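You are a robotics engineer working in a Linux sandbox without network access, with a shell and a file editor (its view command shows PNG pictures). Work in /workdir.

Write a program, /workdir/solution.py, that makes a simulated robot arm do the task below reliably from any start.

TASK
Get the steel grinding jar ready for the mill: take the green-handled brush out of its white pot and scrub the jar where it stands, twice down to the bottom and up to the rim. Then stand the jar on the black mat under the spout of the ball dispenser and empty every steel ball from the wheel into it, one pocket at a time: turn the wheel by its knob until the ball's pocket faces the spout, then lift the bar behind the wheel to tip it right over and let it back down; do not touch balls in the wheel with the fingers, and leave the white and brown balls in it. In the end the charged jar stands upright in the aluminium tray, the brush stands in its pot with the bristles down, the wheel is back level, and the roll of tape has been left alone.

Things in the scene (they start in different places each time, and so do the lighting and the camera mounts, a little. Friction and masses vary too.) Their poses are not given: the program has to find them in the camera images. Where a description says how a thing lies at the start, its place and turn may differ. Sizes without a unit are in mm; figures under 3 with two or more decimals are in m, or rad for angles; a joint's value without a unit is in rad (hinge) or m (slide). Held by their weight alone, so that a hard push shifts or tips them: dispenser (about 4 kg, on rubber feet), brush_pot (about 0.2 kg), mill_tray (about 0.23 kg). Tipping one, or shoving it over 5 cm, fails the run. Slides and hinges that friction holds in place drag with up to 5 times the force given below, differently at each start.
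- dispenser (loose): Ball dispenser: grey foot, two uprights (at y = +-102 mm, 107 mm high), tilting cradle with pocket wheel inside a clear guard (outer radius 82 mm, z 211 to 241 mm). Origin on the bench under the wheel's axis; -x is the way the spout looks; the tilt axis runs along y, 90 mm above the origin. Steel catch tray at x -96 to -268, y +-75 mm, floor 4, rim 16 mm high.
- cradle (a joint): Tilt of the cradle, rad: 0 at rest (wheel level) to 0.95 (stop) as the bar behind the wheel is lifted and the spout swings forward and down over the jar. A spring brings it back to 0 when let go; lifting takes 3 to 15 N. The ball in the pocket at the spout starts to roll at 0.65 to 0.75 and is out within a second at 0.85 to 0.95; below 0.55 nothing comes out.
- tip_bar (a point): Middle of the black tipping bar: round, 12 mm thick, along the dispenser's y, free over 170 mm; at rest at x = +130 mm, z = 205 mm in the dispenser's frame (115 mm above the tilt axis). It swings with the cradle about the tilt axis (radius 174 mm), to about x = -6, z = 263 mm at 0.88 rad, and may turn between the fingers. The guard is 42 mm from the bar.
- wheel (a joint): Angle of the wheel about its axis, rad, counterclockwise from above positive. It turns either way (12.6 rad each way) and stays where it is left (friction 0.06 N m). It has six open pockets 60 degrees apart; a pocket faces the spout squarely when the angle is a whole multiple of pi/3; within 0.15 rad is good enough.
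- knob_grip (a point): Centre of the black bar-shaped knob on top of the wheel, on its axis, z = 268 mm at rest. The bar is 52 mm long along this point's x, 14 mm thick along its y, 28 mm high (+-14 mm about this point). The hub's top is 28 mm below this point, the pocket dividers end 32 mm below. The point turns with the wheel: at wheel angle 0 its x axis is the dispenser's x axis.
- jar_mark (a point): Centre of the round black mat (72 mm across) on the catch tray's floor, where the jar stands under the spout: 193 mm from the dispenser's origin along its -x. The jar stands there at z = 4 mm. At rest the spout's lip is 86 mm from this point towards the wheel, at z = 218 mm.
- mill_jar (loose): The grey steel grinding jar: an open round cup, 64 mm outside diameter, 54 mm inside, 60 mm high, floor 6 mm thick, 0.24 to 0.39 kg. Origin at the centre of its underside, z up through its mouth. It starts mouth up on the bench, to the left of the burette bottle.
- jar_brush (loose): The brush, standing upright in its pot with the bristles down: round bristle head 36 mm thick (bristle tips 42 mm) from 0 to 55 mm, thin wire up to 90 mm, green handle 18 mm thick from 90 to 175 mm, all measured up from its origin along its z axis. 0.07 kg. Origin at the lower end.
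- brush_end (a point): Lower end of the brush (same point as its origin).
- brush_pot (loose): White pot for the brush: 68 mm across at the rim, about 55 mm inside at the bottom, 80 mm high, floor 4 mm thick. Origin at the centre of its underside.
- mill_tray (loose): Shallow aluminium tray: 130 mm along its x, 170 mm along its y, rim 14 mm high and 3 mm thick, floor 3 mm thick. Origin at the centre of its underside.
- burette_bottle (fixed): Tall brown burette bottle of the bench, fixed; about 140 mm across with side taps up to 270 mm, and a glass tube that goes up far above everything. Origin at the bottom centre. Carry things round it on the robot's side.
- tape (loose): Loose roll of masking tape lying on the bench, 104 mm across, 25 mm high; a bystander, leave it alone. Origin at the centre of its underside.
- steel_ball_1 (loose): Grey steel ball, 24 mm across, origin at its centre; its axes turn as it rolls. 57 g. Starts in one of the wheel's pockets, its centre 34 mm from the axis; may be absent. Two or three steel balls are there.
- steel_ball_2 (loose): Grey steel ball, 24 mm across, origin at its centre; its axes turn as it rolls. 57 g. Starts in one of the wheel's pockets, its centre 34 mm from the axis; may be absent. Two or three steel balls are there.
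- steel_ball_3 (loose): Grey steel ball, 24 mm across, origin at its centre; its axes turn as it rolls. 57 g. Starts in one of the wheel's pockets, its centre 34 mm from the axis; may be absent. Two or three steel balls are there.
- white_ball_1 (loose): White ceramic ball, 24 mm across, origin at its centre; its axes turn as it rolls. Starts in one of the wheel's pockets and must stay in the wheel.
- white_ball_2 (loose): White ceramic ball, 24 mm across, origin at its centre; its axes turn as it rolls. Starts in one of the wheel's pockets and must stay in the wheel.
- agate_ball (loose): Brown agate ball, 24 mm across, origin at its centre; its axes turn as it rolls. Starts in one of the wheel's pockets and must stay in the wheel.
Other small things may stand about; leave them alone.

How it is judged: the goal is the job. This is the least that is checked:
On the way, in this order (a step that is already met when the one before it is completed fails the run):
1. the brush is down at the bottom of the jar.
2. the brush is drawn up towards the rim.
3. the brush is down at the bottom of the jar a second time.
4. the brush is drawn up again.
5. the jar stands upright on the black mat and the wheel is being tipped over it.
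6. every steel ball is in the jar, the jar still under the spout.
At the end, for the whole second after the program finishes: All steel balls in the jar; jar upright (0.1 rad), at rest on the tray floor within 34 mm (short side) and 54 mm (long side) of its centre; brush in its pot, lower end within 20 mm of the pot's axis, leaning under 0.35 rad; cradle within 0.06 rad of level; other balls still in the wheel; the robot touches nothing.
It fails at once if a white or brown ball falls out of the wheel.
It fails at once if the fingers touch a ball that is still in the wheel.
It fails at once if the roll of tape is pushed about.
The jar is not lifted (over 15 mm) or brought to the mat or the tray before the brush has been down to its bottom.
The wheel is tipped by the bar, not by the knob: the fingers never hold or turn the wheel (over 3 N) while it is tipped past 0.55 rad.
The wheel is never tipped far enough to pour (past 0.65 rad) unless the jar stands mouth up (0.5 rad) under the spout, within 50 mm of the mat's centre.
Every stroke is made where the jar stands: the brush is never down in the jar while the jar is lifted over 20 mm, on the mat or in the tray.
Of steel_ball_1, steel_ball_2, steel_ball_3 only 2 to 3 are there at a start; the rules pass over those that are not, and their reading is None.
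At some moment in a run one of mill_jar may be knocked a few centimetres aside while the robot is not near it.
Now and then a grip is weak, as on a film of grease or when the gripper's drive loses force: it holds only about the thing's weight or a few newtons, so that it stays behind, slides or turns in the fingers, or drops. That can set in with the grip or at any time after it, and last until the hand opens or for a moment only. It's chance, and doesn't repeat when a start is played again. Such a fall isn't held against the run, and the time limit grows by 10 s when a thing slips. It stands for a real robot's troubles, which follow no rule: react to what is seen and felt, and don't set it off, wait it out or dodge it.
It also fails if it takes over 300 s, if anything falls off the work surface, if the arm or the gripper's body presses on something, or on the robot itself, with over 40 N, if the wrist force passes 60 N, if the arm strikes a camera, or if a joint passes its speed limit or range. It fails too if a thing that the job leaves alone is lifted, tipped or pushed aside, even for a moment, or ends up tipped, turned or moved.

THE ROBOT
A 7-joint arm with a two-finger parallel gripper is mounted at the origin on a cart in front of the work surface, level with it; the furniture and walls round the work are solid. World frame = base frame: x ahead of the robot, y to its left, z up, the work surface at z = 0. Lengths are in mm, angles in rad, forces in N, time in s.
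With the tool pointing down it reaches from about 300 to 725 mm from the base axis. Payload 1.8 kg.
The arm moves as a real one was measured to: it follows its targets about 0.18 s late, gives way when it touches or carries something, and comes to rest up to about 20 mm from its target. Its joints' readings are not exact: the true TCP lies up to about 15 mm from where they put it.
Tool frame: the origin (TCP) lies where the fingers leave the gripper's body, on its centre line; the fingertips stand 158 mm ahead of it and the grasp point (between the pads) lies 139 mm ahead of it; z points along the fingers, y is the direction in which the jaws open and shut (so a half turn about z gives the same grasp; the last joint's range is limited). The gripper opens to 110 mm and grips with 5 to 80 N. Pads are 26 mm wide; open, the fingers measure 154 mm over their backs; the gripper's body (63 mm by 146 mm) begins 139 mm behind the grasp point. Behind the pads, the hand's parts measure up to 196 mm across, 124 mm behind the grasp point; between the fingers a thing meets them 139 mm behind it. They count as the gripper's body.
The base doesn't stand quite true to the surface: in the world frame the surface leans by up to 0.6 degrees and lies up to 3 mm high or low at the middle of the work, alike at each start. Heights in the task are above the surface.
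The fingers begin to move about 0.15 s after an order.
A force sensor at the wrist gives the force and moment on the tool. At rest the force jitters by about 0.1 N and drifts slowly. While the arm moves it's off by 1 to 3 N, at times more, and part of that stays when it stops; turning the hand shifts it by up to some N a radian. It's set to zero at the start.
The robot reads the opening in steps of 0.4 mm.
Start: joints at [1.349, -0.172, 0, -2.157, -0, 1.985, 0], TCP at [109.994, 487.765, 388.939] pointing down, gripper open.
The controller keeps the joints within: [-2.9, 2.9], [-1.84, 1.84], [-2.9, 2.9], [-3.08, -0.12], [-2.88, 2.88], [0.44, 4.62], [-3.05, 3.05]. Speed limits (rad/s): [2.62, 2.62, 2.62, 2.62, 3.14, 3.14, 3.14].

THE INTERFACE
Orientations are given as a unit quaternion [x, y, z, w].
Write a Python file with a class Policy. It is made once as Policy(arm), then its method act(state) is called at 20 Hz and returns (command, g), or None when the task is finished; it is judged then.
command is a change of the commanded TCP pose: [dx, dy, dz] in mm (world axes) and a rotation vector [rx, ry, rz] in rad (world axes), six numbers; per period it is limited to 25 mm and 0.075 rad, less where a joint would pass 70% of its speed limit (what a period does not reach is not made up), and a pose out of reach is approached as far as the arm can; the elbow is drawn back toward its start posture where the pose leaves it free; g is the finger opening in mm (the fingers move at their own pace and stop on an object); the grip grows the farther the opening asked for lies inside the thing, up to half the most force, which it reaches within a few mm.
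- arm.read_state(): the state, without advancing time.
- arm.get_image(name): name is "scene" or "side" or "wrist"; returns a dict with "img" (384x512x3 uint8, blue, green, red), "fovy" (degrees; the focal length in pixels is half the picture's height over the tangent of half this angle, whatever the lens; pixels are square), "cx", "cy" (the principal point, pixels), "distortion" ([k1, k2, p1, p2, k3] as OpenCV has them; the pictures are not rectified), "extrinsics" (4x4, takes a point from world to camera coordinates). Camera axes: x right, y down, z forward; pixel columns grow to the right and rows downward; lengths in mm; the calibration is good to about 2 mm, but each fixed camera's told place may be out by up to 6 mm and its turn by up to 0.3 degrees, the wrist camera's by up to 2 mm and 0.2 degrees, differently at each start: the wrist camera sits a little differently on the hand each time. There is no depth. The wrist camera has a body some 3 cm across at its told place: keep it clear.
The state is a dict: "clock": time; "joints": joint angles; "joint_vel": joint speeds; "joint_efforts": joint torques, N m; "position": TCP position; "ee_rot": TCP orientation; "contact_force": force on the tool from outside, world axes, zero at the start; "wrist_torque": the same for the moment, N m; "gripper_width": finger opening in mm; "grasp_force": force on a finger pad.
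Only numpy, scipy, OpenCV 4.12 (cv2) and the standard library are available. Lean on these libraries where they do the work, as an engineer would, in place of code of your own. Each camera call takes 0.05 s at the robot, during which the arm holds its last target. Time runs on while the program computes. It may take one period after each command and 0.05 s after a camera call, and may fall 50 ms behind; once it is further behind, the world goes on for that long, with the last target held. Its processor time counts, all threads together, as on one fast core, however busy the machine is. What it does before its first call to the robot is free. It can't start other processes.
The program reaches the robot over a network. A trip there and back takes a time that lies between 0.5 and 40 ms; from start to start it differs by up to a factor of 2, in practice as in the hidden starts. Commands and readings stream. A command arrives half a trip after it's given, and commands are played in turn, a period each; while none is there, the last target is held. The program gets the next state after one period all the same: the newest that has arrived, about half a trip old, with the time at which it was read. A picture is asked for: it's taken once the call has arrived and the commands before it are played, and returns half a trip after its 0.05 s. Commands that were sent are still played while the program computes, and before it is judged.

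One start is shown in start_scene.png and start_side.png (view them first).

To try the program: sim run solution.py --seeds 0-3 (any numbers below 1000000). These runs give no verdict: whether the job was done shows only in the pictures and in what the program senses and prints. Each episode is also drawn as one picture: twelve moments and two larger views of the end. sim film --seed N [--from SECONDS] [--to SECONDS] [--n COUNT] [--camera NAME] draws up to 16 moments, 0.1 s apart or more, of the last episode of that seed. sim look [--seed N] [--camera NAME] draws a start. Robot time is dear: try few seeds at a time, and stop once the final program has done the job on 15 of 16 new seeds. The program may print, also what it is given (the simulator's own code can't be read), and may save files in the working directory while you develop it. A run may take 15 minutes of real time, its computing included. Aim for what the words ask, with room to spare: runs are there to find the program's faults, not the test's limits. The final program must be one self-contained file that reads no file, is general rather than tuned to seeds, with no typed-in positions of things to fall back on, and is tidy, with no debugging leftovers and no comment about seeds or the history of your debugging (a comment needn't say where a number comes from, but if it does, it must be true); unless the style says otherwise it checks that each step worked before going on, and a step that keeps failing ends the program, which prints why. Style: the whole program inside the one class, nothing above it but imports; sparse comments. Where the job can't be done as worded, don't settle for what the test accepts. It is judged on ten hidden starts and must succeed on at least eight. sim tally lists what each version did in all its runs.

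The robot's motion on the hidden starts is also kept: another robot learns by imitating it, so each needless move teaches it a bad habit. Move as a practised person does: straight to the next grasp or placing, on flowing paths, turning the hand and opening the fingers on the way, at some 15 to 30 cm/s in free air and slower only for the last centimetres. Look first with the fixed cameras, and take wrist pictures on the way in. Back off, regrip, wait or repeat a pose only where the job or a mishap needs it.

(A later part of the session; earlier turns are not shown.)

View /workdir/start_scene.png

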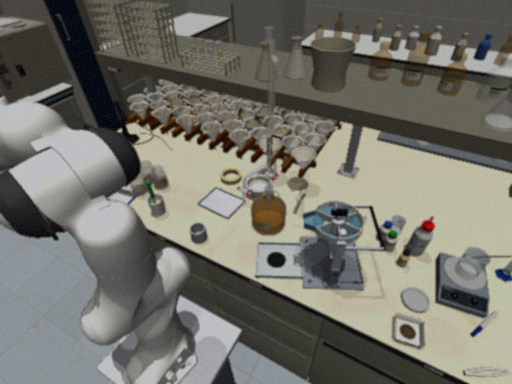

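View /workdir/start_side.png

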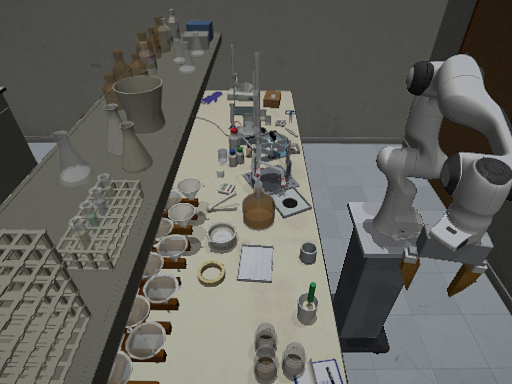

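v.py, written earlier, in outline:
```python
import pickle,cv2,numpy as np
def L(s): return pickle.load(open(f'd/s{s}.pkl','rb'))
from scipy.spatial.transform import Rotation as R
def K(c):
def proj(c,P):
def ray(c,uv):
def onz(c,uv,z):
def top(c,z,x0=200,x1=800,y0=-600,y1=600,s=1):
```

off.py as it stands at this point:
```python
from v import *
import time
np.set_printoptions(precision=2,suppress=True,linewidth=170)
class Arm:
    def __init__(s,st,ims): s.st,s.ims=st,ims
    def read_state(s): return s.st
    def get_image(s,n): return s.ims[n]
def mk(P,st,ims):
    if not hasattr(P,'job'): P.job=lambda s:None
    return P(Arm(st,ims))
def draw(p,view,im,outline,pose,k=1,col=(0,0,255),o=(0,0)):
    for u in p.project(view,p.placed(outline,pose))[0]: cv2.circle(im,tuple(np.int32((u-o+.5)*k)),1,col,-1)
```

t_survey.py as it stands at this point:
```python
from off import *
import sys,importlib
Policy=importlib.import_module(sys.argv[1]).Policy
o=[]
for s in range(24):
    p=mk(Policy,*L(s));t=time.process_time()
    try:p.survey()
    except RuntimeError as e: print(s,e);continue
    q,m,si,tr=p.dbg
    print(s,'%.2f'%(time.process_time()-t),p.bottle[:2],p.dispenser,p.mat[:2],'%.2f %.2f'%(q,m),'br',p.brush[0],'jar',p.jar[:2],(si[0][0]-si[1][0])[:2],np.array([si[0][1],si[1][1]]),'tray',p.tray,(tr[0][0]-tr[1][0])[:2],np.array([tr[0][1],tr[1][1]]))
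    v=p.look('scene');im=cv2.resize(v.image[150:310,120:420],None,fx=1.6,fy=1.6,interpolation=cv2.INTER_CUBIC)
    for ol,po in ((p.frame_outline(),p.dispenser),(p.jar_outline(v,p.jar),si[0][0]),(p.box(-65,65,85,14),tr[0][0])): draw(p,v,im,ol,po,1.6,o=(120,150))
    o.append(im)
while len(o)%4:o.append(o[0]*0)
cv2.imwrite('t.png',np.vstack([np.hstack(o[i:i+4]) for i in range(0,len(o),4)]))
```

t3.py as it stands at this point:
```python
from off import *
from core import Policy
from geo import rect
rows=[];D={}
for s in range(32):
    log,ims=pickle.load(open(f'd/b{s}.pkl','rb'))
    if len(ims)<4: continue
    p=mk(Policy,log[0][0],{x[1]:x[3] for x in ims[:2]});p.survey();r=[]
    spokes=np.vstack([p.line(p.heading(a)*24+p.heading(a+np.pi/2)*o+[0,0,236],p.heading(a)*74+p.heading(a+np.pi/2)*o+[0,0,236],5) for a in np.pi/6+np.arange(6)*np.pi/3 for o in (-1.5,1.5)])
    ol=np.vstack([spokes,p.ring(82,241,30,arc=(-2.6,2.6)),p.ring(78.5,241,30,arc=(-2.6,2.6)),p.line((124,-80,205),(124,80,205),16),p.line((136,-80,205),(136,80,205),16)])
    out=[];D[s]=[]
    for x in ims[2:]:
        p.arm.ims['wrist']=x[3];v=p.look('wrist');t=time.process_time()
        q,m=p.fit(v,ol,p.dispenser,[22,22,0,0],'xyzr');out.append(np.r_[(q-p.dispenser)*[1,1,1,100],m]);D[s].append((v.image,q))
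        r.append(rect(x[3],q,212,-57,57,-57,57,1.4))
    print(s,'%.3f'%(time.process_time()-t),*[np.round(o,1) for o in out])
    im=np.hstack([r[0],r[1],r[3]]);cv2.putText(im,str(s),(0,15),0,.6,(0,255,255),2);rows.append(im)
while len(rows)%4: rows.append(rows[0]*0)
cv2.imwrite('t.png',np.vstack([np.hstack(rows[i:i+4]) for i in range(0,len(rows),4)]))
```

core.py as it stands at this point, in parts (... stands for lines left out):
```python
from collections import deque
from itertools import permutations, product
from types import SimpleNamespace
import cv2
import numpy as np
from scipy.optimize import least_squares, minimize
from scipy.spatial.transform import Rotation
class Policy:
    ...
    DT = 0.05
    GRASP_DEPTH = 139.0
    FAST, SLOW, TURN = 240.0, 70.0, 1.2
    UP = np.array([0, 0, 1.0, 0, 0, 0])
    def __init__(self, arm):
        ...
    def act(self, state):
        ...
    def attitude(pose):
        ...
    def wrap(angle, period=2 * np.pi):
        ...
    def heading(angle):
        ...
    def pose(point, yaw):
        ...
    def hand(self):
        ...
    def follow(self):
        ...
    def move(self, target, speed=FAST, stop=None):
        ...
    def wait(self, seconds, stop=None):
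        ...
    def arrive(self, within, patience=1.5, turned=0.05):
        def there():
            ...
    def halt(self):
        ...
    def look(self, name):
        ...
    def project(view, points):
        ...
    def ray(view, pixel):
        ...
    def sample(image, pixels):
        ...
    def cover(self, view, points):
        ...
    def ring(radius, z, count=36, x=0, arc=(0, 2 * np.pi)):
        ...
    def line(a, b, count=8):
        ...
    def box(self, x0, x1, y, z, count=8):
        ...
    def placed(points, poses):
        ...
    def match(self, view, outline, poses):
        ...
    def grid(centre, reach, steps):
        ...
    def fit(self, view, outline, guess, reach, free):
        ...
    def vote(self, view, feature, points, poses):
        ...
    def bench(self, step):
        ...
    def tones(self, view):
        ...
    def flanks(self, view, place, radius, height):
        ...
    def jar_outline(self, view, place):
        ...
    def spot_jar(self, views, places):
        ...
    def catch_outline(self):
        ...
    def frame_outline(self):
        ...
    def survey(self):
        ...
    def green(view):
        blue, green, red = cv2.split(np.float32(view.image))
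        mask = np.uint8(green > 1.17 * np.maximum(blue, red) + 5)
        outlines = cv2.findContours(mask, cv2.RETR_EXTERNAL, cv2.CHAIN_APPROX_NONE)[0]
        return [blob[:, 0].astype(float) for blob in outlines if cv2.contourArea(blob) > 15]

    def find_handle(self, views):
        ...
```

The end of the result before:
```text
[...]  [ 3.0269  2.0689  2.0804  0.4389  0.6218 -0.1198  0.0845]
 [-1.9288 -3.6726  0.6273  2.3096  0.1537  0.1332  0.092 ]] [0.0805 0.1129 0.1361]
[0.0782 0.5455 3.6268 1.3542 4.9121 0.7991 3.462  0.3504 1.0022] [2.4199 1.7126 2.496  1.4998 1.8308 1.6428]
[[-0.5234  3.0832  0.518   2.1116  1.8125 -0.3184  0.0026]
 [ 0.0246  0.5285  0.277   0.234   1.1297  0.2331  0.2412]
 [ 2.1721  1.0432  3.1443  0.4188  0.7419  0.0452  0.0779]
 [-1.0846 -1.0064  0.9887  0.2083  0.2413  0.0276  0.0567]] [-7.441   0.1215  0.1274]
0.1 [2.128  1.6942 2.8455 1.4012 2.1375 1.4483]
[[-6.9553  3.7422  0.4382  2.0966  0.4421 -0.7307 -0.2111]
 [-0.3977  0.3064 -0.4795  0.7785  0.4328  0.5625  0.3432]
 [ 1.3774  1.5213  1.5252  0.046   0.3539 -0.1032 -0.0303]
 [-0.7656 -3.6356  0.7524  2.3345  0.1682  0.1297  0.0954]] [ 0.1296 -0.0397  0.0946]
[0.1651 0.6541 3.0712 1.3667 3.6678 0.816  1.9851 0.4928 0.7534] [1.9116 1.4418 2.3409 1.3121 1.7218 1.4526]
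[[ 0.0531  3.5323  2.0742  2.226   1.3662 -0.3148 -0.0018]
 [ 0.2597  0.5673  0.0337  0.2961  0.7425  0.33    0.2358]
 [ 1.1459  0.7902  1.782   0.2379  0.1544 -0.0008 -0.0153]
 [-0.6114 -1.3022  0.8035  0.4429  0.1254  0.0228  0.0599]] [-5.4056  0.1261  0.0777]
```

```bash
cd /workdir; python3 - <<'E'
from v import *
from scipy.optimize import nnls
log,ims=pickle.load(open('d/a1.pkl','rb'))
t=np.array([l[0]['clock'] for l in log]);P=np.array([l[0]['position']+139*R.from_quat(l[0]['ee_rot']).apply([0,0,1]) for l in log]);C=np.array([l[1] for l in log])
tt=np.c_[t[1:]-.0499,t[1:]].ravel();CC=np.stack([C[:-1],C[1:]],1).reshape(-1,3)
for k in range(3):
    X=np.stack([np.interp(t-.05*j,tt,CC[:,k]) for j in range(10)],1)
    w=nnls(np.diff(X,axis=0),np.diff(P[:,k]))[0];print(np.round(w,2),w.sum(),w@np.arange(10)*.05/w.sum())
E
cat >> core.py <<'E'

    def wheel_outline(self):
        parts = [self.ring(81.5, 241, 36), self.ring(78, 241, 36), self.ring(20, 240, 12)]
        for angle in np.pi / 6 + np.arange(6) * np.pi / 3:
            along, across = self.heading(angle), self.heading(angle + np.pi / 2)
            parts += [self.line(22 * along + s * across + [0, 0, 236], 76 * along + s * across + [0, 0, 236], 7)
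                      for s in (-1.5, 1.5)]
        return np.vstack(parts)

    def bar_outline(self):
        return np.vstack([self.line((x, -80, 205), (x, 80, 205), 21) for x in (124, 136)])
E
sed -i 's/np.uint8(green > 1.17 \* np.maximum(blue, red) + 5)/np.uint8(green > 1.12 * np.maximum(blue, red) + 5)/' core.py
cat > t3.py <<'E'
from off import *
from core import Policy
D={};ag=[]
for s in range(32):
    log,ims=pickle.load(open(f'd/b{s}.pkl','rb'))
    if len(ims)<4: continue
    p=mk(Policy,log[0][0],{x[1]:x[3] for x in ims[:2]});p.survey();out=[];D[s]=[];obs=[]
    g=p.dispenser+[0,0,0,0]
    for x in ims[2:]:
        p.arm.ims['wrist']=x[3];v=p.look('wrist');t=time.process_time()
        q,m=p.fit(v,p.wheel_outline(),g,[28,28,0,.13] if not out else [8,8,0,.05],'xyzr');g=q
        b,mb=p.fit(v,p.bar_outline(),np.r_[q[:3],p.dispenser[3]],[0,0,0,.05],'r')
        out.append(np.r_[(q-p.dispenser)*[1,1,1,100],m*10,(b[3]-p.dispenser[3])*100]);D[s].append((x[3],q))
        im=v.image.astype(float);mm=((im[...,2]>1.5*im[...,1])&(v.clear>0)).astype(np.uint8)
        for ct in cv2.findContours(mm,cv2.RETR_EXTERNAL,cv2.CHAIN_APPROX_NONE)[0]:
            cc,r=cv2.minEnclosingCircle(ct)
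            if r>11 and cv2.contourArea(ct)>.8*np.pi*r*r:
                for z in range(195,235): 
                    P=onz(x[3],cc,z+q[2])[0];a=np.arctan2(*(P-q[:3])[1::-1])-q[3];k=round(a/np.pi*3)*np.pi/3
                    ag.append((z,np.linalg.norm(P[:2]-q[:2]-34*p.heading(k+q[3])[:2])))
    print(s,'%.3f'%(time.process_time()-t),*[np.round(o,1) for o in out])
ag=np.array(ag);print([(z,round(np.median(ag[ag[:,0]==z,1]),1)) for z in range(195,235,2)])
pickle.dump(D,open('d/balls.pkl','wb'))
E
python3 t3.py; python3 t_survey.py core | cut -c1-150 | sed -n '13p;23p'
```

```text
[0.   0.   0.09 0.2  0.23 0.22 0.17 0.1  0.02 0.  ] 1.0254298524375092 0.2265621521817026
[0.   0.   0.11 0.22 0.25 0.23 0.16 0.05 0.   0.  ] 1.0226071306518176 0.21333761911170243
[0.   0.   0.03 0.21 0.25 0.28 0.27 0.   0.   0.  ] 1.0452256633640855 0.22670006862397882
0 0.015 [  2.  -16.1  -0.    5.5   4.   -3.3] [  0.8 -14.2   0.3   5.7   3.8  -4. ] [  1.2 -14.9  -0.8   5.6   3.9  -3.2] [ -3.6 -11.4  -0.2   4.9   3.7  -8.5]
1 0.014 [ -1.3 -15.4   6.2  -1.3   6.4  -4. ] [ -2.5 -15.2   6.8  -1.4   5.6   3.4] [ -2.6 -12.3   7.8  -1.6   5.    2.2] [ -2.2 -11.9   7.   -1.6   5.2   0.7]
2 0.015 [  5.7 -19.9   5.5   1.7   5.8  -4. ] [  4.5 -19.2   6.2   1.8   5.7   2.7] [  3.9 -17.7   7.2   1.1   5.2   0. ] [  3.8 -17.7   6.5   1.1   5.5  -2.1]
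3 0.015 [ -1.3 -11.8   8.   -6.3   5.6  -4. ] [ -2.7 -12.1   8.1  -6.4   4.8   2.2] [ -1.5 -10.6   8.5  -6.4   4.3  -0.4] [ -1.4 -11.    7.2  -6.7   4.7  -1.5]
4 0.018 [ -1.  -13.5   6.3   1.    5.9  -1.7] [ -1.6 -12.8   7.5   0.7   5.1  -1.8] [  0.5 -12.4   7.2   0.3   5.   -1.5] [  0.5 -13.2   4.9   0.2   5.   -4.3]
5 0.014 [ -2.4 -11.8   4.3  -6.9   6.2   0. ] [ -3.6 -11.2   5.4  -7.    5.6   0. ] [ -1.  -10.6   6.7  -7.    5.3   1.1] [ -0.4 -11.8   6.7  -7.8   5.7  -1.9]
6 0.017 [ -5.6 -14.3   8.9   6.4   6.   -4. ] [ -6.4 -14.3   8.6   6.3   5.5   1.4] [ -5.6 -13.8   8.3   6.2   4.8   1.4] [ -5.4 -13.9   8.6   6.2   5.1  -0.3]
7 0.014 [  5.4 -14.2   7.   -2.    5.9  -4. ] [  4.2 -13.8   8.3  -2.3   5.4   3.2] [  4.8 -12.4   8.3  -2.8   4.9  -0.5] [  5.3 -12.5   7.7  -2.4   4.9  -0.2]
8 0.017 [ -6.7 -14.2   6.3   4.3   5.7  -4. ] [ -8.4 -13.7   6.8   4.4   5.5   2.2] [ -8.2 -11.6   7.3   3.7   5.1  -0.8] [ -8.  -11.7   7.5   4.    5.3  -1. ]
9 0.014 [  1.3 -16.9   6.4   2.9   6.3  -4. ] [ -0.1 -16.1   6.8   3.1   5.5   2.2] [  0.9 -15.5   7.    2.3   4.9  -1.2] [  1.4 -16.    7.5   2.4   5.3  -0.9]
10 0.014 [ -8.  -18.2   6.6   0.6   6.1   3.2] [ -8.5 -17.7   7.1   0.4   5.4  -0.6] [ -8.1 -15.1   7.    0.6   5.    1.5] [ -7.6 -14.8   6.5   0.2   5.   -0.1]
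11 0.014 [ 11.4 -11.2   7.6  -4.6   5.2  -4. ] [ 10.  -11.4   6.   -4.3   5.5   0.9] [  8.7 -10.3   6.9  -5.8   5.4  -0.7] [  8.1 -10.2   6.5  -4.8   5.3   0.6]
13 0.013 [  0.8 -11.8   8.7  -6.8   5.9  -4. ] [ -0.  -12.1   8.7  -6.8   5.1  -3.4] [  1.1 -12.6   8.   -7.    4.9   1.3] [  1.2 -13.3   7.9  -7.2   5.2  -2.4]
14 0.013 [ -1.8 -19.    7.3   2.5   6.2  -4. ] [ -2.6 -18.8   8.1   2.7   5.3  -0.9] [ -2.2 -17.9   8.    1.9   5.2   1.2] [ -1.9 -17.8   8.3   2.1   4.9   0.4]
15 0.017 [  0.2 -13.8   4.8   1.3   5.2  -1.1] [  0.1 -12.1   7.6   1.3   5.4   1.1] [ 0.6 -7.7  7.8 -0.1  4.8 -1.6] [ 1.9 -7.2  7.6  1.1  5.3 -0.6]
16 0.012 [ -0.3 -17.2   5.6   2.5   6.2  -4. ] [ -1.2 -16.3   7.3   2.3   5.2   3.7] [ -1.6 -14.5   8.1   2.3   4.8   0.6] [ -1.4 -14.3   8.5   2.3   4.7   0.8]
17 0.017 [ -4.4 -14.8   8.8  -4.5   6.1   0. ] [ -5.  -14.3   9.6  -4.5   5.3   2.1] [ -2.7 -13.7   9.1  -4.5   4.8   1.3] [ -1.9 -14.6   9.2  -4.9   5.3  -0.4]
18 0.015 [  1.9 -12.9   7.6   9.    5.3   6. ] [  1.  -11.    9.5   8.9   5.    0.9] [  1.  -10.6   7.3   8.2   4.5   0.2] [  0.8 -10.2   7.6   8.5   4.8   0. ]
19 0.017 [  7.9 -19.3   1.5  -3.    5.   -4. ] [  6.5 -16.2   5.7  -2.3   5.5   3. ] [  7.2 -12.8   7.1  -3.4   5.2  -1.3] [  8.3 -13.    6.5  -2.5   5.2  -0.8]
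20 0.015 [-3.2 -9.6  6.8 -2.8  5.6 -4. ] [-4.2 -9.   7.3 -2.6  5.  -0.4] [-3.9 -7.5  7.7 -2.8  4.6 -0.1] [-3.4 -7.6  7.5 -3.1  5.3 -2.4]
21 0.016 [ -9.4 -13.9   8.    0.4   6.6   0. ] [-10.4 -13.2   8.8   0.6   5.8   0.4] [ -8.5 -13.4   7.7   0.    4.8   0. ] [ -8.2 -13.9   7.4   0.3   5.4  -4.1]
22 0.016 [ 12.5 -11.9   5.    1.6   5.9  -4. ] [ 11.2 -11.7   5.5   1.5   5.5   0.9] [ 11.6 -10.6   7.    1.3   5.2   1.3] [ 11.9 -11.1   6.3   1.2   5.3   1.8]
23 0.016 [  3.1 -11.    9.2   3.1   5.7  -4. ] [  2.3 -11.1   9.1   2.9   5.4   4.5] [  2.6 -10.6   8.8   2.7   4.8  -0.7] [  2.6 -10.6   8.6   2.7   5.2  -1.1]
24 0.016 [  3.8 -15.7  -0.1  -0.1   5.9  -4. ] [  2.  -13.7   3.6   0.4   5.5  -0.5] [  4.7 -10.7   5.4   0.2   4.7   1.8] [  6.4 -10.8   5.5   0.2   5.1  -0.6]
25 0.015 [ 7.4 -6.5  6.8 -6.6  6.4 -4. ] [ 5.8 -6.4  7.6 -6.4  5.8  1.3] [ 6.6 -4.3  7.  -6.6  5.4  0.2] [ 7.2 -4.   6.8 -6.9  5.6  1. ]
26 0.016 [  8.  -24.5   2.7   3.7   4.8  -4. ] [  5.5 -23.5   6.3   3.    5.3  -1.6] [  4.1 -20.2   6.9   1.4   5.   -3.3] [  4.4 -19.4   7.3   2.8   5.1  -0.8]
27 0.019 [  1.4 -17.6   5.7   5.7   6.4  -4. ] [  0.5 -17.    6.8   5.8   5.9   2. ] [  1.6 -17.8   5.7   5.7   5.    1.7] [  1.5 -18.5   6.5   5.6   5.3  -2. ]
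28 0.016 [  5.4 -16.3   4.3  -7.1   6.3  -4. ] [  4.1 -16.4   4.3  -6.7   5.4   1.5] [  6.4 -15.    5.6  -7.2   5.1  -2.2] [  7.4 -15.6   6.1  -7.3   5.2  -1.6]
29 0.017 [-4.2 -9.5  2.7 -3.1  4.9  0.4] [-6.5 -7.9  7.1 -4.6  5.5  2.3] [-6.9 -5.7  8.1 -5.7  5.1  0. ] [-6.8 -5.8  7.9 -4.7  5.6  0. ]
30 0.017 [ -7.8 -18.1  -0.5   2.6   5.3  -4. ] [ -9.6 -16.9   5.    1.4   5.9   0. ] [ -9.7 -14.2   5.6   0.1   5.   -2.7] [ -9.2 -14.2   6.1   1.1   5.3  -3.7]
31 0.018 [ -2.5 -11.6   6.9   0.8   6.5  -1.4] [ -3.2 -10.7   7.7   0.7   5.7  -1.9] [ -1.2 -12.    7.3   0.7   4.7  -0.1] [ -1.1 -12.9   7.5   0.5   5.   -3.7]
[(195, np.float64(3.8)), (197, np.float64(3.3)), (199, np.float64(2.8)), (201, np.float64(2.3)), (203, np.float64(1.8)), (205, np.float64(1.4)), (207, np.float64(0.9)), (209, np.float64(0.5)), (211, np.float64(0.3)), (213, np.float64(0.6)), (215, np.float64(0.9)), (217, np.float64(1.4)), (219, np.float64(1.9)), (221, np.float64(2.3)), (223, np.float64(2.8)), (225, np.float64(3.2)), (227, np.float64(3.7)), (229, np.float64(4.1)), (231, np.float64(4.6)), (233, np.float64(5.0))]
12 0.13 [583.57 -33.05] [ 468.21 -309.45    0.     -1.23] [ 405.26 -127.22] 0.90 0.74 br [435.3  472.63 -16.67] jar [385.82 253.74] [ 0.93 -7.49] [0.7
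22 0.12 [576.46 -31.54] [ 459.43 -345.93    0.     -1.14] [ 381.84 -170.65] 0.87 0.67 br [388.72 475.46  -0.94] jar [414.97 127.44] [-11.66 -12.62] [0
```

```bash
cd /workdir; cat >> core.py <<'E'

    def pocket_colours(self, view, wheel):
        """For each pocket, the log colours seen on the crown of its ball's place."""
        self.cover(view, self.placed(np.vstack([self.box(-29, 29, 9.5, z) for z in (252, 284)]), wheel)[0])
        self.cover(view, self.placed(np.vstack([self.ring(21, z) for z in (222, 240)]), wheel)[0])
        for k in range(6):
            wall = np.vstack([self.box(20, 76, 2.5, z) for z in (217, 236)])
            self.cover(view, self.placed(wall, wheel + [0, 0, 0, (k + 0.5) * np.pi / 3])[0])
        colours = []
        for k in range(6):
            centre = wheel[:3] - 34 * self.heading(wheel[3] + k * np.pi / 3) + [0, 0, 211]
            radius = 8.5 * view.focal / np.linalg.norm(centre - view.eye)
            disc = np.zeros_like(view.clear)
            cv2.circle(disc, np.int32(self.project(view, centre).round()).tolist(), round(radius), 1, -1)
            colours.append(np.log(view.image[disc & view.clear > 0] + 1.0))
        return colours
E
cat > t4.py <<'E'
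from off import *
from core import Policy
D=pickle.load(open('d/balls.pkl','rb'));p=mk(Policy,*L(0))
for s,vs in D.items():
    C=[]
    for c,q in vs:
        p.arm.ims['wrist']=c;C.append(p.pocket_colours(p.look('wrist'),q))
    print('seed',s)
    for k in range(6):
        o=''
        for j in (0,1,3):
            x=C[j][k]
            if len(x)<15:o+=' '*34+'|';continue
            g=np.exp(np.percentile(x[:,1],[10,50,90]))
            o+=' %3d  %3d %3d %3d  br%5.0f g%4.0f   |'%(len(x),*g,1000*np.median(x[:,0]-x[:,2]),1000*np.median(x[:,1]-(x[:,0]+x[:,2])/2))
        print('  ',k,o)
E
python3 t4.py
```

```text
seed 0
   0  317   87  90  93  br   22 g -11   | 317   90  94  98  br   30 g -11   | 278   98 103 108  br   29 g -10   |
   1  243  115 119 122  br  -43 g   0   | 317  122 124 128  br  -45 g   1   |  55  127 130 133  br  -39 g   4   |
   2  165   88  90  95  br   30 g -10   | 247   92  95 100  br   30 g -11   |  59   95  98 101  br   30 g -10   |
   3                                   |                                  | 266  131 137 142  br  -44 g   4   |
   4  175   87  90  95  br   31 g -11   | 294   90  94  98  br   31 g -11   | 377  123 181 203  br   25 g -10   |
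   5   49   34  38  43  br -847 g-165   |  61   34  38  41  br -909 g-147   |  88   37  43  49  br -883 g-146   |
seed 1
   0  317   97 103 146  br  -38 g  -3   | 377   98 103 144  br  -32 g   0   | 313  103 108 113  br  -37 g  -4   |
   1  297  130 158 173  br  -45 g  -3   | 317  138 158 171  br  -43 g  -3   |  23  163 171 175  br  -45 g  -3   |
   2  145  154 166 174  br  -47 g  -3   | 259  139 161 171  br  -45 g  -3   |                                  |
   3                                   |                                  | 291   61  63  78  br -560 g-150   |
   4  171  216 228 236  br  -76 g   7   | 294  195 221 232  br  -86 g   8   | 377  216 234 242  br  -65 g   7   |
   5  317  187 220 234  br  -91 g   7   | 317  198 220 231  br  -91 g   8   | 377  145 152 159  br -119 g   5   |
seed 2
   0  317  180 209 223  br  -71 g   4   | 377  180 211 225  br  -70 g   5   | 311  209 232 239  br  -39 g   3   |
   1  251  129 152 175  br  -20 g -11   | 317  127 152 177  br  -20 g -10   |  58   90  94  99  br  -21 g -11   |
   2  120   50  57  79  br-1072 g-173   | 222   35  55  78  br-1051 g-172   |  32   34  38  42  br -968 g-163   |
   3                                   |                                  | 257   93 154 189  br  -18 g -11   |
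   4  165   82  87  92  br  -12 g -12   | 279   85 142 171  br  -20 g -11   | 377  136 171 198  br  -19 g -11   |
   5  253  113 169 223  br  -67 g   5   | 317  184 214 225  br  -61 g   4   | 441  195 229 239  br  -44 g   3   |
seed 3
   0  317   88  90  95  br  -21 g -28   | 377   90  92  97  br  -21 g -31   | 304   97 101 105  br  -20 g -30   |
   1  303  145 147 149  br  290 g  55   | 317   79  82  83  br  269 g  46   |  35   88  90  91  br  271 g  49   |
   2  174  231 239 245  br  -29 g   4   | 270  127 131 233  br  -68 g   5   |  33  241 244 245  br  -16 g   4   |
   3                                   |                                  | 266  138 141 146  br  -71 g   4   |
   4  168   65  72  98  br-1041 g-165   |  70   37  42  52  br -877 g-143   | 256   42  44  49  br -892 g-148   |
   5  316   88  90 100  br  -21 g -28   | 317   90  93  97  br  -21 g -28   | 377   97 100 103  br  -19 g -30   |
seed 4
   0  317  126 142 167  br  -68 g   1   | 377  133 145 175  br  -70 g   1   | 290  149 161 217  br  -65 g   1   |
   1  305   46  52  59  br -755 g-191   | 317   43  46  51  br -746 g-183   |  73   55  57  61  br -816 g-200   |
   2  155  158 171 187  br   12 g -45   | 259  108 118 128  br   16 g -43   |  74  118 125 131  br   15 g -43   |
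   3                                   |                                  | 255  111 126 141  br   15 g -42   |
   4  186  209 214 216  br   28 g  -9   | 294  137 150 215  br  -66 g   1   | 377  152 171 230  br  -59 g   1   |
   5  317  126 142 144  br  296 g  49   | 377   85  88  90  br  267 g  45   | 377  139 142 144  br  298 g  50   |
seed 5
   0  317   98 156 186  br  -41 g -40   | 377   90  98 108  br  -36 g -41   | 313   97 156 191  br  -40 g -40   |
   1  253  136 164 193  br  -42 g -41   | 317   93 154 190  br  -41 g -40   |  40  158 170 177  br  -42 g -40   |
   2  158  151 173 197  br  -42 g -42   | 276  144 171 199  br  -42 g -40   |  35  162 174 179  br  -43 g -42   |
   3                                   |                                  | 258   56  66  88  br-1109 g-178   |
   4  172  225 231 232  br   30 g  -4   | 302  211 234 235  br  -20 g  11   | 377  159 170 188  br -113 g  10   |
   5  253  206 230 232  br  -22 g  11   | 317  201 234 235  br  -17 g  11   | 377  139 155 174  br -111 g   8   |
seed 6
   0  317  125 152 175  br    6 g -38   | 377   96 104 114  br    9 g -38   | 296  121 156 181  br    6 g -39   |
   1  285  181 191 192  br   10 g  -5   | 308  138 153 174  br  -53 g   4   |                                  |
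   2  149  149 163 177  br    6 g -38   | 236  147 164 180  br    6 g -39   |                                  |
   3                                   |  19  139 149 157  br    6 g -38   | 307  114 126 152  br    8 g -38   |
   4  174   52  57  74  br-1074 g-166   | 294   51  57  73  br-1091 g-172   | 426   49  57  69  br-1090 g-170   |
   5  317  174 191 192  br   10 g  -5   | 377  135 149 195  br  -50 g   4   | 441  194 206 207  br    0 g  -2   |
seed 7
   0  305   48  59  72  br-1083 g-176   |  66   29  34  37  br -882 g-178   | 246   40  44  54  br -958 g-166   |
   1  305  127 149 167  br  -18 g  -3   | 317   70  72  77  br  -13 g  -6   |  76   78 149 156  br  -14 g   0   |
   2  159  214 227 229  br  -31 g   0   | 266  184 217 230  br  -50 g   0   |  74  211 221 227  br  -45 g   0   |
   3                                   |                                  | 236  111 117 122  br  -68 g  -3   |
   4  162  146 158 169  br  -14 g   0   | 280  138 156 171  br  -18 g   0   | 441   78  97 113  br  -13 g   0   |
   5  253  129 152 167  br  -16 g   0   | 317   70  72  76  br  -14 g  -6   | 441   97 103 111  br  -18 g   0   |
seed 8
   0  279   38  46  54  br-1064 g-189   | 360   36  43  52  br-1046 g-183   | 298   40  46  53  br-1052 g-184   |
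   1  291  117 127 142  br  -51 g -20   | 317  119 129 144  br  -52 g -20   |                                  |
   2  163  164 175 186  br -154 g   3   | 250  161 174 188  br -155 g   3   |                                  |
   3                                   |                                  | 308  124 136 152  br  -49 g -20   |
   4  172  122 133 145  br  -51 g -22   | 294  119 130 144  br  -49 g -21   | 377  104 111 122  br  -46 g -22   |
   5  317  147 167 184  br -154 g   3   | 317  159 171 187  br -154 g   3   | 377  138 144 154  br -151 g   2   |
seed 9
   0  317  131 152 172  br   19 g   0   | 377   95 101 106  br   20 g   0   | 313  144 159 175  br   19 g   0   |
   1  252   62  70  81  br -709 g-196   | 316   57  69  82  br -761 g-194   |  23   53  56  57  br -560 g-183   |
   2  158  202 208 211  br   14 g  -9   | 248  201 213 214  br    9 g  -4   |  23  147 152 155  br  -66 g   4   |
   3                                   |                                  | 272  145 161 175  br   17 g   0   |
   4  169  152 167 183  br   16 g   0   | 294  149 169 184  br   16 g   0   | 377  145 161 176  br   18 g   0   |
   5  253  183 206 209  br    0 g  -2   | 377  141 208 214  br  -33 g   0   | 377  195 214 217  br  -47 g   5   |
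seed 10
   0  317   96 137 161  br  -11 g -13   | 377   92  95 101  br  -10 g -11   | 322  108 156 186  br  -11 g -14   |
   1  235  184 208 225  br -112 g  14   | 362  180 212 229  br -106 g  13   |                                  |
   2  148  137 149 164  br  -13 g -14   | 242  135 150 169  br  -12 g -13   |                                  |
   3                                   |                                  | 291  211 231 244  br  -65 g  10   |
   4  171   52  59  74  br-1066 g-172   | 294   51  59  74  br-1068 g-171   | 323   43  46  52  br -989 g-161   |
   5  253  124 142 162  br   -9 g -14   | 377  125 144 166  br  -11 g -15   | 377  105 110 115  br   -9 g -14   |
seed 11
   0  317   81  83  92  br  263 g  30   | 377   81  83 108  br  284 g  38   | 291   93 103 135  br  281 g  39   |
   1  317  100 111 154  br  -11 g -19   | 317  104 115 156  br   -9 g -19   | 112  117 153 182  br  -11 g -19   |
   2  186   37  43  67  br -975 g-165   | 194   36  42  46  br -993 g-173   | 103   41  46  48  br -993 g-178   |
   3                                   |                                  | 237  147 159 215  br  -76 g  -8   |
   4  162  152 180 199  br  -11 g -19   | 288  134 170 201  br  -13 g -20   | 377  147 190 220  br  -11 g -17   |
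   5  302  176 219 231  br  -50 g  -4   | 317  176 220 234  br  -50 g  -4   | 441  197 234 242  br  -38 g  -2   |
seed 13
   0  317  201 226 239  br  -31 g   2   | 377  125 126 131  br  -47 g   4   | 313  167 175 187  br  -48 g   3   |
   1  312   62  71  85  br -788 g-187   | 317   48  51  54  br -524 g-157   |  37   77  79  83  br -897 g-192   |
   2  174  163 194 210  br   12 g  19   | 262  166 193 209  br   15 g  19   |  54  184 193 199  br   15 g  18   |
   3                                   |                                  | 253  139 206 224  br   10 g  16   |
   4  177  219 232 242  br  -26 g   2   | 290  216 231 242  br  -27 g   2   | 377  166 174 184  br  -49 g   3   |
   5  308  156 183 206  br   11 g  18   | 377  101 115 127  br   16 g  17   | 441  130 137 144  br   15 g  18   |
seed 14
   0  317  126 149 173  br   -6 g -26   | 377   88  93 101  br   11 g -21   | 321  127 152 183  br   -6 g -27   |
   1  240  115 117 119  br  259 g  44   | 310  117 119 121  br  257 g  51   |                                  |
   2  146  203 220 232  br  -59 g   3   | 236  195 217 230  br  -65 g   3   |                                  |
   3                                   |                                  | 285  126 152 181  br   -7 g -26   |
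   4  169  124 206 227  br  -73 g   3   | 294  122 197 226  br  -81 g   1   | 377  164 209 233  br  -76 g   1   |
   5  253   55  65  79  br -684 g-183   | 377   46  51  54  br -486 g-154   | 377   59  70  85  br -710 g-189   |
seed 15
   0  317  106 130 158  br    0 g  -9   | 377  103 129 164  br    0 g -11   | 275  117 126 157  br    0 g -11   |
   1  251  151 192 197  br    0 g  -5   | 316  181 201 202  br   10 g  -5   |  65  223 225 227  br    9 g  -4   |
   2  170  126 130 154  br  278 g  34   | 262  125 127 135  br  290 g  45   |  55  149 156 158  br  293 g  48   |
   3                                   |                                  | 282  117 128 197  br    0 g -12   |
   4  168   70  87 157  br -690 g-161   | 294   62  69  82  br -718 g-193   | 441   52  56  62  br -614 g-181   |
   5  253  151 188 195  br  -20 g  -3   | 377  175 199 202  br  -10 g  -2   | 441  144 156 171  br  -64 g   1   |
seed 16
   0  317   55  61  70  br -573 g-177   | 377   48  57  65  br -713 g-180   | 313   43  46  51  br -566 g-169   |
   1  246  181 208 217  br  -61 g   5   | 315  171 198 216  br  -70 g   4   |  23  119 121 124  br  -60 g   1   |
   2  153  208 217 217  br   18 g  -5   | 238  191 217 220  br  -42 g   6   |  23  137 142 142  br  -63 g  -3   |
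   3                                   |                                  | 282   98 111 163  br    3 g  17   |
   4  172  159 184 197  br   -5 g  17   | 279  136 151 163  br    0 g  17   | 441  142 163 178  br    0 g  18   |
   5  253  126 151 167  br    0 g  17   | 317  130 149 161  br   -6 g  17   | 441   95 121 175  br    8 g  16   |
seed 17
   0  317  133 158 176  br  -72 g  -3   | 377   98 103 110  br  -63 g  -4   | 323  158 175 198  br  -72 g  -4   |
   1  302  195 223 232  br  -87 g  23   | 370  139 149 159  br -143 g  13   |  25  142 144 149  br -144 g  13   |
   2  166  153 167 185  br  -72 g  -2   | 253  152 173 194  br  -71 g  -3   |  23   99 103 105  br  -60 g  -4   |
   3                                   |                                  | 260   41  44  51  br-1035 g-173   |
   4  177  217 229 232  br  -58 g  25   | 292  220 234 239  br  -61 g  20   | 441  220 234 240  br  -65 g  18   |
   5  317  136 156 175  br  -72 g  -3   | 377   98 103 110  br  -65 g  -4   | 441  156 171 194  br  -72 g  -3   |
seed 18
   0  317  115 119 125  br -105 g   6   | 377  119 122 127  br -105 g   6   | 264  139 144 150  br -105 g   7   |
   1  243   83  87  90  br  -11 g   0   | 368   85  88  93  br  -11 g   0   |  51  101 104 108  br  -10 g   0   |
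   2  161  156 167 188  br  -13 g   0   | 247   85  90  95  br  -11 g   0   |  39  100 103 105  br  -19 g   0   |
   3                                   |                                  | 286  140 144 151  br -105 g   8   |
   4  176   84  88  94  br  -11 g   0   | 299   85  88  95  br  -11 g   0   | 441  100 103 108  br  -10 g   0   |
   5   32   30  36  40  br -962 g-153   | 118   34  38  44  br -920 g-160   | 396   42  44  48  br -922 g-160   |
seed 19
   0  253   57  64  84  br-1058 g-175   | 297   41  46  51  br -922 g-168   | 292   63  69  72  br -395 g-141   |
   1  252  204 230 239  br  -39 g   3   | 317  149 227 238  br  -40 g   3   | 115  239 245 247  br  -16 g   2   |
   2  161  174 193 213  br  -25 g   3   | 267  172 191 215  br  -19 g   3   | 102  197 211 222  br  -23 g   2   |
   3                                   |                                  | 239  115 122 129  br  -24 g   0   |
   4  162  221 236 239  br  -27 g   4   | 279  221 238 244  br  -30 g   3   | 377  154 161 170  br  -73 g   1   |
   5  253   93 147 152  br  302 g  54   | 317   88 105 156  br  293 g  50   | 441   95  97 100  br  257 g  46   |
seed 20
   0  317  125 129 193  br  -62 g   4   | 377  122 128 189  br  -63 g   5   | 300  135 141 216  br  -63 g   4   |
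   1  306   82  83  85  br  237 g  36   | 317   82  83  85  br  234 g  34   |  21   88  90  92  br  261 g  37   |
   2  171  145 177 208  br    6 g -21   | 269  129 167 202  br    6 g -21   |  26  177 202 217  br    5 g -21   |
   3                                   |                                  | 286  117 171 220  br    5 g -20   |
   4  168   50  55  65  br -592 g-162   | 307   46  52  61  br -606 g-159   | 377   52  57  69  br -604 g-165   |
   5  317  124 127 133  br  -64 g   4   | 317  124 126 131  br  -63 g   5   | 377  133 138 144  br  -64 g   4   |
seed 21
   0  317   90  98 132  br    0 g -19   | 377   91  98 129  br    0 g -18   | 321  101 110 119  br    0 g -18   |
   1  249  131 159 181  br    5 g -19   | 314  135 161 184  br    6 g -18   |                                  |
   2  160   61  69  81  br-1076 g-175   | 245   56  68  82  br-1074 g-177   |                                  |
   3                                   |                                  | 294  219 244 244  br   -8 g   0   |
   4  171  145 164 184  br    0 g -18   | 294  133 160 183  br    6 g -19   | 377  101 114 180  br    5 g -19   |
   5  317  181 228 235  br  -39 g   0   | 377  193 230 236  br  -35 g   0   | 377  151 161 177  br  -65 g   0   |
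seed 22
   0  317   68  76  93  br  268 g  47   | 317   66  71  87  br  266 g  50   | 288   90 110 113  br  285 g  52   |
   1  238   37  43  51  br-1043 g-170   | 138   36  42  51  br -996 g-175   | 103   43  48  53  br-1034 g-164   |
   2  162  114 122 133  br    0 g  -8   | 255  114 125 138  br    0 g  -8   | 114  111 122 133  br    0 g  -8   |
   3                                   |                                  | 228  160 180 198  br  -94 g   4   |
   4  165  114 122 135  br    0 g  -8   | 279  111 124 137  br    0 g  -7   | 377  110 181 213  br   -5 g  -7   |
   5  253  133 156 171  br  -94 g   4   | 317  128 146 167  br  -92 g   4   | 441  138 149 161  br  -91 g   4   |
seed 23
   0  317  194 231 242  br  -78 g  13   | 377  193 231 242  br  -78 g  12   | 278  219 244 247  br  -37 g   8   |
   1  257   41  46  54  br -989 g-182   | 277   41  46  55  br-1012 g-174   |  55   48  54  58  br-1021 g-177   |
   2  160  104 118 128  br  -56 g -30   | 262  105 117 127  br  -55 g -32   |  55  128 133 144  br  -59 g -30   |
   3                                   |                                  | 260  108 122 137  br  -54 g -31   |
   4  186   87  90 104  br  -49 g -32   | 294   87  90 100  br  -52 g -32   | 441   95 101 118  br  -50 g -30   |
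   5  317  153 209 231  br -130 g  11   | 377  149 207 232  br -127 g  10   | 441  158 220 242  br -101 g  10   |
seed 24
   0  317  132 205 216  br  -47 g  -3   | 317  114 207 220  br  -42 g  -2   | 286  118 133 222  br  -51 g   0   |
   1  247  146 171 197  br    0 g -22   | 317  135 161 187  br    0 g -22   |  81   88  97 110  br    0 g -21   |
   2  167   56  62  76  br-1083 g-180   | 251   55  62  78  br-1082 g-176   |  34   37  41  43  br-1013 g-184   |
   3                                   |                                  | 255  171 195 222  br    0 g -20   |
   4  183  170 201 214  br    5 g -19   | 279  138 163 187  br    0 g -23   | 377  173 197 221  br    0 g -20   |
   5  253  190 214 216  br    9 g  -7   | 317  208 219 220  br   13 g  -9   | 377  223 225 226  br   13 g  -9   |
seed 25
   0  317  129 149 167  br  -93 g   5   | 377  135 156 176  br  -93 g   5   | 273  138 167 184  br  -93 g   5   |
   1  162   40  44  54  br-1001 g-170   | 137   34  41  46  br -935 g-163   |  49   36  41  45  br -965 g-165   |
   2  166   70  72  74  br  264 g  52   | 283   74  77  79  br  253 g  46   | 106   79  82  83  br  262 g  50   |
   3                                   |                                  | 236   92 104 178  br  -27 g -33   |
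   4  166  152 202 236  br  -87 g   7   | 302  142 202 237  br  -86 g   6   | 377  163 221 244  br  -62 g   5   |
   5  311   98 159 190  br  -29 g -32   | 317  109 170 202  br  -29 g -32   | 441  137 181 217  br  -28 g -31   |
seed 26
   0  317  127 149 167  br  -44 g  -3   | 317  142 155 167  br  -45 g  -3   | 323  152 167 184  br  -45 g  -3   |
   1  165   42  63  83  br -995 g-167   | 248   42  49  63  br-1000 g-167   |  23   72  74  77  br-1099 g-177   |
   2  143  223 237 239  br   -4 g  -2   | 236  145 156 167  br  -44 g  -3   |  36  242 245 245  br   -4 g   0   |
   3                                   |                                  | 259  106 119 133  br   37 g -15   |
   4  152   95 115 156  br  294 g  36   | 279   93  95  97  br  316 g  39   | 377   98 101 103  br  309 g  40   |
   5  253   93 108 119  br   37 g -14   | 317   98 108 119  br   37 g -14   | 377  110 119 130  br   36 g -15   |
seed 27
   0  317  143 159 175  br  -58 g  -6   | 377  126 133 151  br  -58 g  -7   | 316  138 144 152  br  -56 g  -6   |
   1  243  146 181 197  br   27 g  -9   | 314  138 166 177  br   28 g  -9   |  26  168 182 189  br   28 g -12   |
   2  149  221 234 235  br   -9 g  -2   | 247  193 220 230  br  -40 g  -2   |  37  215 230 236  br  -35 g  -2   |
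   3                                   |                                  | 264  148 180 200  br   28 g -10   |
   4  169   59  68  79  br-1069 g-183   | 279   57  66  78  br-1079 g-181   | 377   57  65  76  br-1069 g-179   |
   5  253  144 178 197  br   28 g  -9   | 377  133 163 175  br   28 g  -9   | 377  128 194 220  br   24 g  -8   |
seed 28
   0  317   78  85 133  br  330 g  39   | 317   77  81 133  br  336 g  42   | 317   87 141 146  br  336 g  46   |
   1  253  138 164 190  br   32 g -20   | 317  134 163 188  br   33 g -20   |  96  101 106 111  br   29 g -19   |
   2  166  202 221 232  br  -18 g   0   | 259  193 217 230  br  -18 g   0   |  94  136 139 144  br  -28 g   0   |
   3                                   |                                  | 223   57  63  81  br-1049 g-164   |
   4  163  223 234 235  br   -4 g  -4   | 290  189 214 229  br  -21 g   0   | 377  212 230 239  br  -17 g   0   |
   5  251  141 166 189  br   33 g -20   | 317  142 164 187  br   33 g -21   | 377  184 202 225  br   28 g -17   |
seed 29
   0  317   98 128 163  br    0 g -17   | 377   95 101 108  br    0 g -15   | 303  115 121 129  br    0 g -16   |
   1  250  138 161 181  br    0 g -16   | 317   98 103 110  br    0 g -15   |  16  113 115 188  br    0 g -17   |
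   2  168  191 208 220  br  -80 g  11   | 258  185 211 223  br  -91 g  10   |                                  |
   3                                   |                                  | 300   46  65  79  br-1086 g-178   |
   4  185  185 209 220  br  -80 g  11   | 306  126 133 203  br -102 g   5   | 441  142 152 159  br -101 g   5   |
   5  253  117 124 126  br  276 g  56   | 317   76  78  81  br  251 g  50   | 441   88  90  93  br  254 g  51   |
seed 30
   0  284   40  48  68  br -988 g-159   | 179   40  55  71  br-1008 g-161   | 214   46  52  72  br -995 g-159   |
   1  239  162 216 239  br  -23 g   3   | 309  170 219 240  br  -23 g   4   |                                  |
   2  161  171 193 217  br   22 g  -3   | 238  153 184 218  br   19 g  -5   |                                  |
   3                                   |                                  | 304  209 242 247  br   -8 g   2   |
   4  171  164 186 214  br   24 g  -3   | 294  142 176 213  br   19 g  -5   | 377  166 208 234  br   15 g  -4   |
   5  253  110 156 207  br   19 g  -5   | 317  111 167 209  br   19 g  -4   | 377  121 127 137  br   22 g  -4   |
seed 31
   0  317   78  98 161  br  -60 g -10   | 377   81  92 174  br  -59 g -11   | 313   85  93 121  br  -55 g -10   |
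   1  246  122 154 175  br  -60 g -10   | 371  124 161 186  br  -62 g -10   |  27   85  87  88  br  -47 g -11   |
   2  163  213 225 227  br  -13 g   9   | 245  177 216 232  br  -81 g  10   |  23  109 113 177  br  -94 g   6   |
   3                                   |                                  | 275  117 121 122  br  272 g  57   |
   4  186  206 225 227  br  -20 g   9   | 294  171 209 230  br  -92 g  10   | 377  221 238 239  br  -21 g   7   |
   5  243   44  59  77  br-1064 g-172   | 358   46  56  74  br-1060 g-170   | 441   59  68  88  br-1099 g-177   |
```

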